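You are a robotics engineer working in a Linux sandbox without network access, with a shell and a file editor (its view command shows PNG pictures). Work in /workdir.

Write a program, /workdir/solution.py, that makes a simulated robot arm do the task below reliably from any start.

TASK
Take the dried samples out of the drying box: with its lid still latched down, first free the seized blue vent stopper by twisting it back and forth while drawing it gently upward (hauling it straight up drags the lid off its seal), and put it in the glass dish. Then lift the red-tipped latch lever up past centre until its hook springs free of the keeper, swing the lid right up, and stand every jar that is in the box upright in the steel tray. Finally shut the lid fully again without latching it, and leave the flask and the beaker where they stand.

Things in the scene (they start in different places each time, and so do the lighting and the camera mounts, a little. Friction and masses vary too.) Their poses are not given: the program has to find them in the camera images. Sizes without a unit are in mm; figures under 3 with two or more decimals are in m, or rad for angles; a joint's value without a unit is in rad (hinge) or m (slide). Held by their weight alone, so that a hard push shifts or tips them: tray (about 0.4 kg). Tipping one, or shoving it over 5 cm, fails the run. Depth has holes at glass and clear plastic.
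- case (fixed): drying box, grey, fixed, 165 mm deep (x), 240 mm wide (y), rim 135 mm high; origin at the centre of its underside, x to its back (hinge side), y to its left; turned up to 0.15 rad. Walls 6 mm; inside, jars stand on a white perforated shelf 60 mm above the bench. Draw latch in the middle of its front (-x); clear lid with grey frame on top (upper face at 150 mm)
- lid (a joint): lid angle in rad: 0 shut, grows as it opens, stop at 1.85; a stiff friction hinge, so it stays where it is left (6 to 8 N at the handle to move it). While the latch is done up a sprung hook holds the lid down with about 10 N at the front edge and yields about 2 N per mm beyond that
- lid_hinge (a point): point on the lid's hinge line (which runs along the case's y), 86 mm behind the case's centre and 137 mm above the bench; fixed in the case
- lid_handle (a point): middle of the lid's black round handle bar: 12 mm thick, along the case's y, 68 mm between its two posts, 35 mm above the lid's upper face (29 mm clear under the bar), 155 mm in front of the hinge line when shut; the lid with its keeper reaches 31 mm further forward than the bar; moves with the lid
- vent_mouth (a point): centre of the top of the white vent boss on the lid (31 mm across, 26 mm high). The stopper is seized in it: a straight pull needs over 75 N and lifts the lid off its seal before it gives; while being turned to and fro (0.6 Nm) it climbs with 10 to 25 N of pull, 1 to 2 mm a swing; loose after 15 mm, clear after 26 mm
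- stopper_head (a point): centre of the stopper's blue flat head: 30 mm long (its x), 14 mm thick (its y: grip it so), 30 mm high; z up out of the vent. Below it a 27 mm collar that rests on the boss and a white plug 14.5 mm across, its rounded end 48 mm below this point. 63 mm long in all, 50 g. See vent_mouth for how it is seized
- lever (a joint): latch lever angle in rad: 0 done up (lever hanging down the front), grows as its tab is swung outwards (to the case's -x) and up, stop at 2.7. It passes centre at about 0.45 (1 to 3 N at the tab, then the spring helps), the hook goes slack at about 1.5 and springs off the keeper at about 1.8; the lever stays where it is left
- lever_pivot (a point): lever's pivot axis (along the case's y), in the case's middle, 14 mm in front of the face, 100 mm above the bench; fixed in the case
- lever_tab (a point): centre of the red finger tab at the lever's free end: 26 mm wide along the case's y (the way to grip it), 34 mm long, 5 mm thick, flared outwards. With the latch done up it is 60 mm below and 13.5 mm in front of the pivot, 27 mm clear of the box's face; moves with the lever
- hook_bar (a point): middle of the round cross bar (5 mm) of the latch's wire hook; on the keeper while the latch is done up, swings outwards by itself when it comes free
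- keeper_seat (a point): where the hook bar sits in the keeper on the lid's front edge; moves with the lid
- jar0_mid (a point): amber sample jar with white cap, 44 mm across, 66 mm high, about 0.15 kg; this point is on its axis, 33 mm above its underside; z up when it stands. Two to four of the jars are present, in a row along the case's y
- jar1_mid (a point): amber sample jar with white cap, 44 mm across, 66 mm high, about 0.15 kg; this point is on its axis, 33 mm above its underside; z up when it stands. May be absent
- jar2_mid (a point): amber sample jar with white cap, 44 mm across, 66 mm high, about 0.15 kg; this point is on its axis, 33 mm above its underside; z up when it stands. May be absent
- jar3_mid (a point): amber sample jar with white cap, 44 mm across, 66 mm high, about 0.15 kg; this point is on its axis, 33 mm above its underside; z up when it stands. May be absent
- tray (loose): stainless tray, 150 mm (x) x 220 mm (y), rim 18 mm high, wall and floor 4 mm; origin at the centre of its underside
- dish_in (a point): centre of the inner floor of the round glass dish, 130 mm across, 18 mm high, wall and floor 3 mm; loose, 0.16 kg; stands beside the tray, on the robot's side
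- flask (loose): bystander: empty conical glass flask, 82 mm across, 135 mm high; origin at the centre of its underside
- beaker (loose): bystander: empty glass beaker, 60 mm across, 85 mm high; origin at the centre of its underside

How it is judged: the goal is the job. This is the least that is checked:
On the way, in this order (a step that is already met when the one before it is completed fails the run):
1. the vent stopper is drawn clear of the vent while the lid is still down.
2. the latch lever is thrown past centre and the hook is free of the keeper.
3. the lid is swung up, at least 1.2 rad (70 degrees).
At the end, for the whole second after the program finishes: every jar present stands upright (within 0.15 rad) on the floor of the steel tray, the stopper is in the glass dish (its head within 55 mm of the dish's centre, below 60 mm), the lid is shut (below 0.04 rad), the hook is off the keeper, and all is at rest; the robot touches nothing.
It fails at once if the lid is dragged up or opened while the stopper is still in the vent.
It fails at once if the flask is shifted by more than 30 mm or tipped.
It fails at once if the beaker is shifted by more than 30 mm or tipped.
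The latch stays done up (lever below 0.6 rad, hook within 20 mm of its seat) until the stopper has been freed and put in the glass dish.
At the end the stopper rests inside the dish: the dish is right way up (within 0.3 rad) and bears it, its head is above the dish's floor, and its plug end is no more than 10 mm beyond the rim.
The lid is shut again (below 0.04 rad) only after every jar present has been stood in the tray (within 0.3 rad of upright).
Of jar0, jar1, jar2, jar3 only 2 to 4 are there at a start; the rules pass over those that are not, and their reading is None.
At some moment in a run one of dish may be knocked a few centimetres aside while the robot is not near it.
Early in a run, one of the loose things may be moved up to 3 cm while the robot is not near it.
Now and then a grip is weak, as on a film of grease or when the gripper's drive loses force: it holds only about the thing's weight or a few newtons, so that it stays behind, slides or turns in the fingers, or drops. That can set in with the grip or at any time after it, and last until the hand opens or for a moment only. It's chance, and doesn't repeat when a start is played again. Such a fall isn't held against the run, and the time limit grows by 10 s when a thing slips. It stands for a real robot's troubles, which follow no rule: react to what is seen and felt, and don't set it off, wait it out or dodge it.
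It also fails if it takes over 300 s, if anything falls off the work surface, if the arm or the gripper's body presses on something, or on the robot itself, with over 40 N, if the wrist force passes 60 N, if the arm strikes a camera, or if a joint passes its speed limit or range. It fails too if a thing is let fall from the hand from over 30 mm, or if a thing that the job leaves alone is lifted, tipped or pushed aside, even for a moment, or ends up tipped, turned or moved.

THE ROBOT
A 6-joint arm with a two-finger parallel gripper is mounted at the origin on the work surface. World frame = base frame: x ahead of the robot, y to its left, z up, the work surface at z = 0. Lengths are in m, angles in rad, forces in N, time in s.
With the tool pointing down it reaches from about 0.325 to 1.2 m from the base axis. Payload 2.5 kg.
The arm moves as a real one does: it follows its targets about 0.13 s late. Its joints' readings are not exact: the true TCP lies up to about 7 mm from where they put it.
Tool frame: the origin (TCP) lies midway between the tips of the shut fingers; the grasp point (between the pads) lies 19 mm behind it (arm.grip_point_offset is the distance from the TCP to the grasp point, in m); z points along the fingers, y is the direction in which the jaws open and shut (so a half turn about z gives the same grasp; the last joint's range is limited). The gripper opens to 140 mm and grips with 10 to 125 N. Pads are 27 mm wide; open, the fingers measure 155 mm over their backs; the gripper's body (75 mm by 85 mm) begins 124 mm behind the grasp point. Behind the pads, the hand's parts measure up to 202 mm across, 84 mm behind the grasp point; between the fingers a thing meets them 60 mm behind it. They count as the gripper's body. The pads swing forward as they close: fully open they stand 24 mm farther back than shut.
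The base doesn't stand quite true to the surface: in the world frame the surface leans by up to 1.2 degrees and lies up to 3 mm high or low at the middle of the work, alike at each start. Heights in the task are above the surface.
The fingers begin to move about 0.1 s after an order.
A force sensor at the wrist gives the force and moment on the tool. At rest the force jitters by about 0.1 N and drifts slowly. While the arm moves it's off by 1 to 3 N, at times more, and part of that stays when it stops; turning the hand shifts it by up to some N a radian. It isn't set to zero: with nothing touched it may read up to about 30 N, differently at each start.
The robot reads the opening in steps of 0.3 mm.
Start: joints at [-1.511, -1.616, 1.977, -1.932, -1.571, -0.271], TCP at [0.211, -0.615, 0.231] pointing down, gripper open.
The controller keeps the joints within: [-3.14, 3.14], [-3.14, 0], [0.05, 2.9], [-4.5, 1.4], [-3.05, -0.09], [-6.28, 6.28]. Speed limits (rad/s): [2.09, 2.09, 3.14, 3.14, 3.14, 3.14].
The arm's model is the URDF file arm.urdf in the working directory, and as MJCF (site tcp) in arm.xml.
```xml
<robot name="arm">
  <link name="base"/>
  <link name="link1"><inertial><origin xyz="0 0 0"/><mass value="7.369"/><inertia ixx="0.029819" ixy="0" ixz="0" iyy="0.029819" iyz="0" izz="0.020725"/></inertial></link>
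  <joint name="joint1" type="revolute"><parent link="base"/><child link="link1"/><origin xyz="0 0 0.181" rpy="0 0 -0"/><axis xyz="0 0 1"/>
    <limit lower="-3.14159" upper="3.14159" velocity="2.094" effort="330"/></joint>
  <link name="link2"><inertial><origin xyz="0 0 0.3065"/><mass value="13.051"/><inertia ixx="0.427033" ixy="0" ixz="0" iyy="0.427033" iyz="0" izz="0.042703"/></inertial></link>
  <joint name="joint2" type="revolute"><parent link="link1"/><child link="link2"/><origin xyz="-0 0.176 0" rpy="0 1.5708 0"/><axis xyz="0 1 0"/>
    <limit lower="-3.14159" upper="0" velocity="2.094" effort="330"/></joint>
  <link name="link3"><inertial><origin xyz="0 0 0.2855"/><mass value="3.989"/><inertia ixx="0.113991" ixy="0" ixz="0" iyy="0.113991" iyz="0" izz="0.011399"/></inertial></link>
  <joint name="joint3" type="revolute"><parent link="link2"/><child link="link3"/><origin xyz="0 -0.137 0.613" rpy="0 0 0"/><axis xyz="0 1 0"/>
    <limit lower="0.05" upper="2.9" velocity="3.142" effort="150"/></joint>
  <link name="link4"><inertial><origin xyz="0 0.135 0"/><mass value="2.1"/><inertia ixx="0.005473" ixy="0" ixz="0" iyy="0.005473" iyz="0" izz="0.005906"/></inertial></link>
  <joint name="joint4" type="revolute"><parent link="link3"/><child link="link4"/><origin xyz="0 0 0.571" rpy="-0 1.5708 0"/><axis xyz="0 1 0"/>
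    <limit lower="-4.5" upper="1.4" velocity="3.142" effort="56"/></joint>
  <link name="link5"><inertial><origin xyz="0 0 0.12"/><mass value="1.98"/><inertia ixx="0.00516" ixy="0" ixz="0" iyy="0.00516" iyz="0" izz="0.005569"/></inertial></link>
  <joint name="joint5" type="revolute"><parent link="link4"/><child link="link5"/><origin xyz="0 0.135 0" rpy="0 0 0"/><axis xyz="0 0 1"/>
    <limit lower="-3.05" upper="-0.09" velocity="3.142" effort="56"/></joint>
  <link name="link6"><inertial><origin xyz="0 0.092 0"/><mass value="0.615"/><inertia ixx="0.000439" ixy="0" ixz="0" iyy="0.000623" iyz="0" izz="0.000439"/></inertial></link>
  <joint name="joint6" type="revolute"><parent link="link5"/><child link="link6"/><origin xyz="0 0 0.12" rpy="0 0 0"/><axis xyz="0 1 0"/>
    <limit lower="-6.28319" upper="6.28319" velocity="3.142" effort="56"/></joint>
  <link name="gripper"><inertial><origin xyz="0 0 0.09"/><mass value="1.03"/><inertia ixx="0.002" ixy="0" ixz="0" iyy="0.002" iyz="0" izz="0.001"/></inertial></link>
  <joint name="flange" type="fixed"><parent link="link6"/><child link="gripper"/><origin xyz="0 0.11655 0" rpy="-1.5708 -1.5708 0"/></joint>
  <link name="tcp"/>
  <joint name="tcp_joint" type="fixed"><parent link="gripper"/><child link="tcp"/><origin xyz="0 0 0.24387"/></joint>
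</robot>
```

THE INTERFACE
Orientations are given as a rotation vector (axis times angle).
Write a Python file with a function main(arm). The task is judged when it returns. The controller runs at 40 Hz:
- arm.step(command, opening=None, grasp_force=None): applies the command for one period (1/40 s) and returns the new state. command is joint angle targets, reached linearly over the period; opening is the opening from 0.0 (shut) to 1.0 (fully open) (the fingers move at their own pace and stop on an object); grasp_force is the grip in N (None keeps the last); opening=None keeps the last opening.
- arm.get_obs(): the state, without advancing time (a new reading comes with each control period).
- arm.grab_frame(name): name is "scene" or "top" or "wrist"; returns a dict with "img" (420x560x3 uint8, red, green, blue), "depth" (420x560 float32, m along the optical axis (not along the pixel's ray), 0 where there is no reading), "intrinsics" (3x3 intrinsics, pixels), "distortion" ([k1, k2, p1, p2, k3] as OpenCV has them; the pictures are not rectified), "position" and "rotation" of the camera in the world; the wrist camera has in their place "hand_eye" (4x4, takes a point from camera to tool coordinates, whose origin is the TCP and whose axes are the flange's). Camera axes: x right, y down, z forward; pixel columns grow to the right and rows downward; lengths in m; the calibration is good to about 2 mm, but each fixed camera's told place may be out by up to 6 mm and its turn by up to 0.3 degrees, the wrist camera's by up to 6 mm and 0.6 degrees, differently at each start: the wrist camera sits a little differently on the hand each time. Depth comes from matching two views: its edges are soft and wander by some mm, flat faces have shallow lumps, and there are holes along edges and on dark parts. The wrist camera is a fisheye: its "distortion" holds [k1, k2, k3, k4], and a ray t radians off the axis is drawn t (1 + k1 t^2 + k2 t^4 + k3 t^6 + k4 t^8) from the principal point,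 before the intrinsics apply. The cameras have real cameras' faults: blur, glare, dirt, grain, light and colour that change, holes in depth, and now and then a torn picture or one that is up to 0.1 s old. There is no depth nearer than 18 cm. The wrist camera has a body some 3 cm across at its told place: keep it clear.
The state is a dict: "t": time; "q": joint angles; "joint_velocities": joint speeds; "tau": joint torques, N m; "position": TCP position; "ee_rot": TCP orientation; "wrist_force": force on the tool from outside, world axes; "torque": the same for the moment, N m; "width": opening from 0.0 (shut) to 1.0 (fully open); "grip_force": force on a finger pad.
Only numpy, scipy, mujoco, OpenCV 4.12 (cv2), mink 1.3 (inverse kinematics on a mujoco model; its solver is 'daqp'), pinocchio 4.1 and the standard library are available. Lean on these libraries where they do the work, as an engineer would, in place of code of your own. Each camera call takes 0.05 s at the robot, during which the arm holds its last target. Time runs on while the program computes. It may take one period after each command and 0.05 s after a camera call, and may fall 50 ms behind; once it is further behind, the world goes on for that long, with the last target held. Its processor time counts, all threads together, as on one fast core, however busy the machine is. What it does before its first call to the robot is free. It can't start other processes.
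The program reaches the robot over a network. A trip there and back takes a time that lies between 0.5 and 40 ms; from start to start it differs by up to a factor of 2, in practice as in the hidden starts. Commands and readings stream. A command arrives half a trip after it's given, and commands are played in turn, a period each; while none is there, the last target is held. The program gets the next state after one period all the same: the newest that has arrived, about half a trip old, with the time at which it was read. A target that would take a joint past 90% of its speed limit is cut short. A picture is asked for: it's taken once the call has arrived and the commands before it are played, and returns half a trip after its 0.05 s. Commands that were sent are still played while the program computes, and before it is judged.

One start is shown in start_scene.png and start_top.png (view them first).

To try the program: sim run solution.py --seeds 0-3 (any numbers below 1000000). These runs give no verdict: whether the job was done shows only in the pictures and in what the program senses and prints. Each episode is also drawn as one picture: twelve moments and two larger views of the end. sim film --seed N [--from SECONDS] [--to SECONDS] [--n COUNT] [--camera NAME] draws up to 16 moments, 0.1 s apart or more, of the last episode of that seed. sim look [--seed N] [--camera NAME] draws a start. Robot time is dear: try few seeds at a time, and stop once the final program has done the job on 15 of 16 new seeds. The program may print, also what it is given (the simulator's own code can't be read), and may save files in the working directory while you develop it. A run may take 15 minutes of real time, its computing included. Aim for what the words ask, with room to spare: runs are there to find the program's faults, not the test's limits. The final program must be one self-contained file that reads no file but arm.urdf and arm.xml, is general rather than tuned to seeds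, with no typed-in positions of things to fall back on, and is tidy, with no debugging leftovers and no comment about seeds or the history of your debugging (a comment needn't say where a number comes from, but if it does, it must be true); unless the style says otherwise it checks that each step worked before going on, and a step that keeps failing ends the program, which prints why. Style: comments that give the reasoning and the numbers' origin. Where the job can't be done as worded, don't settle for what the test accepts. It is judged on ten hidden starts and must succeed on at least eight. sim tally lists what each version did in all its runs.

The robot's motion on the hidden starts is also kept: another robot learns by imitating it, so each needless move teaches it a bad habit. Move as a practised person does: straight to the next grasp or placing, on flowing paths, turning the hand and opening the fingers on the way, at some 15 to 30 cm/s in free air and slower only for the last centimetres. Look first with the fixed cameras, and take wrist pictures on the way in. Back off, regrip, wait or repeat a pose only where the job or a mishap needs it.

View /workdir/start_scene.png

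View /workdir/start_top.png

```bash
cd /workdir; ls -la; cat arm.xml; sim --help; nproc; python -V; pip list 2>/dev/null
```

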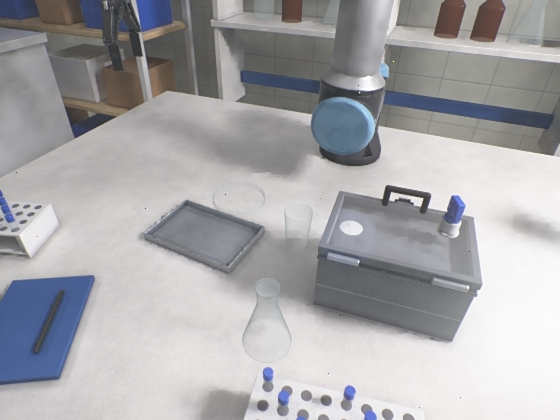

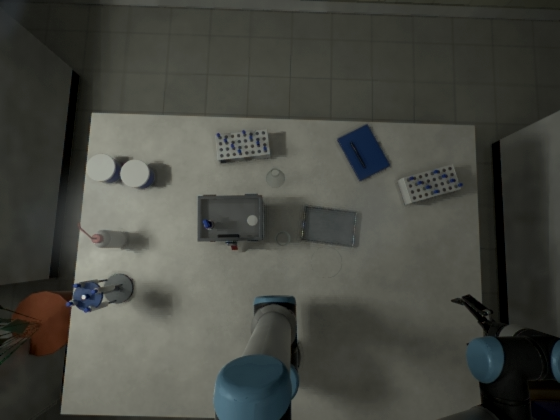

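```text
total 508
drwxr-xr-x  3 agent agent   4096 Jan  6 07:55 .
drwxr-xr-x 23 root  root    4096 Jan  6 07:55 ..
-rw-r--r--  1 agent agent   2862 Jan  1  1970 arm.urdf
-rw-r--r--  1 agent agent   1916 Jan  1  1970 arm.xml
drwxr-xr-x  2 agent agent   4096 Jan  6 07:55 pics
-rw-r--r--  1 agent agent 268962 Jan  1  1970 start_scene.png
-rw-r--r--  1 agent agent 227346 Jan  1  1970 start_top.png
<mujoco model="arm">
  <compiler angle="radian" eulerseq="XYZ"/>
  <worldbody>
    <body name="link1" pos="0 0 0.181" euler="0 0 -0">
      <joint name="joint1" axis="0 0 1" range="-3.14159 3.14159" armature="7.39"/>
      <inertial pos="0 0 0" mass="7.369" fullinertia="0.029819 0.029819 0.020725 0 0 0"/>
      <body name="link2" pos="-0 0.176 0" euler="0 1.5708 0">
        <joint name="joint2" axis="0 1 0" range="-3.14159 0" armature="7.4"/>
        <inertial pos="0 0 0.3065" mass="13.051" fullinertia="0.427033 0.427033 0.042703 0 0 0"/>
        <body name="link3" pos="0 -0.137 0.613" euler="0 0 0">
          <joint name="joint3" axis="0 1 0" range="0.05 2.9" armature="2.78"/>
          <inertial pos="0 0 0.2855" mass="3.989" fullinertia="0.113991 0.113991 0.011399 0 0 0"/>
          <body name="link4" pos="0 0 0.571" euler="-0 1.5708 0">
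            <joint name="joint4" axis="0 1 0" range="-4.5 1.4" armature="0.849"/>
            <inertial pos="0 0.135 0" mass="2.1" fullinertia="0.005473 0.005473 0.005906 0 0 0"/>
            <body name="link5" pos="0 0.135 0" euler="0 0 0">
              <joint name="joint5" axis="0 0 1" range="-3.05 -0.09" armature="0.84"/>
              <inertial pos="0 0 0.12" mass="1.98" fullinertia="0.00516 0.00516 0.005569 0 0 0"/>
              <body name="link6" pos="0 0 0.12" euler="0 0 0">
                <joint name="joint6" axis="0 1 0" range="-6.28319 6.28319" armature="0.833"/>
                <inertial pos="0 0.092 0" mass="0.615" fullinertia="0.000439 0.000623 0.000439 0 0 0"/>
                <body name="gripper" pos="0 0.11655 0" euler="-1.5708 -1.5708 0">
                  <inertial pos="0 0 0.090" mass="1.03" diaginertia="0.002 0.002 0.001"/>
                  <site name="tcp" pos="0 0 0.24387"/>
                </body>
              </body>
            </body>
          </body>
        </body>
      </body>
    </body>
  </worldbody>
</mujoco>usage: sim [-h] {run,look,film,tally} ...

positional arguments:
  {run,look,film,tally}

options:
  -h, --help            show this help message and exit
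4
Python 3.13.15
```

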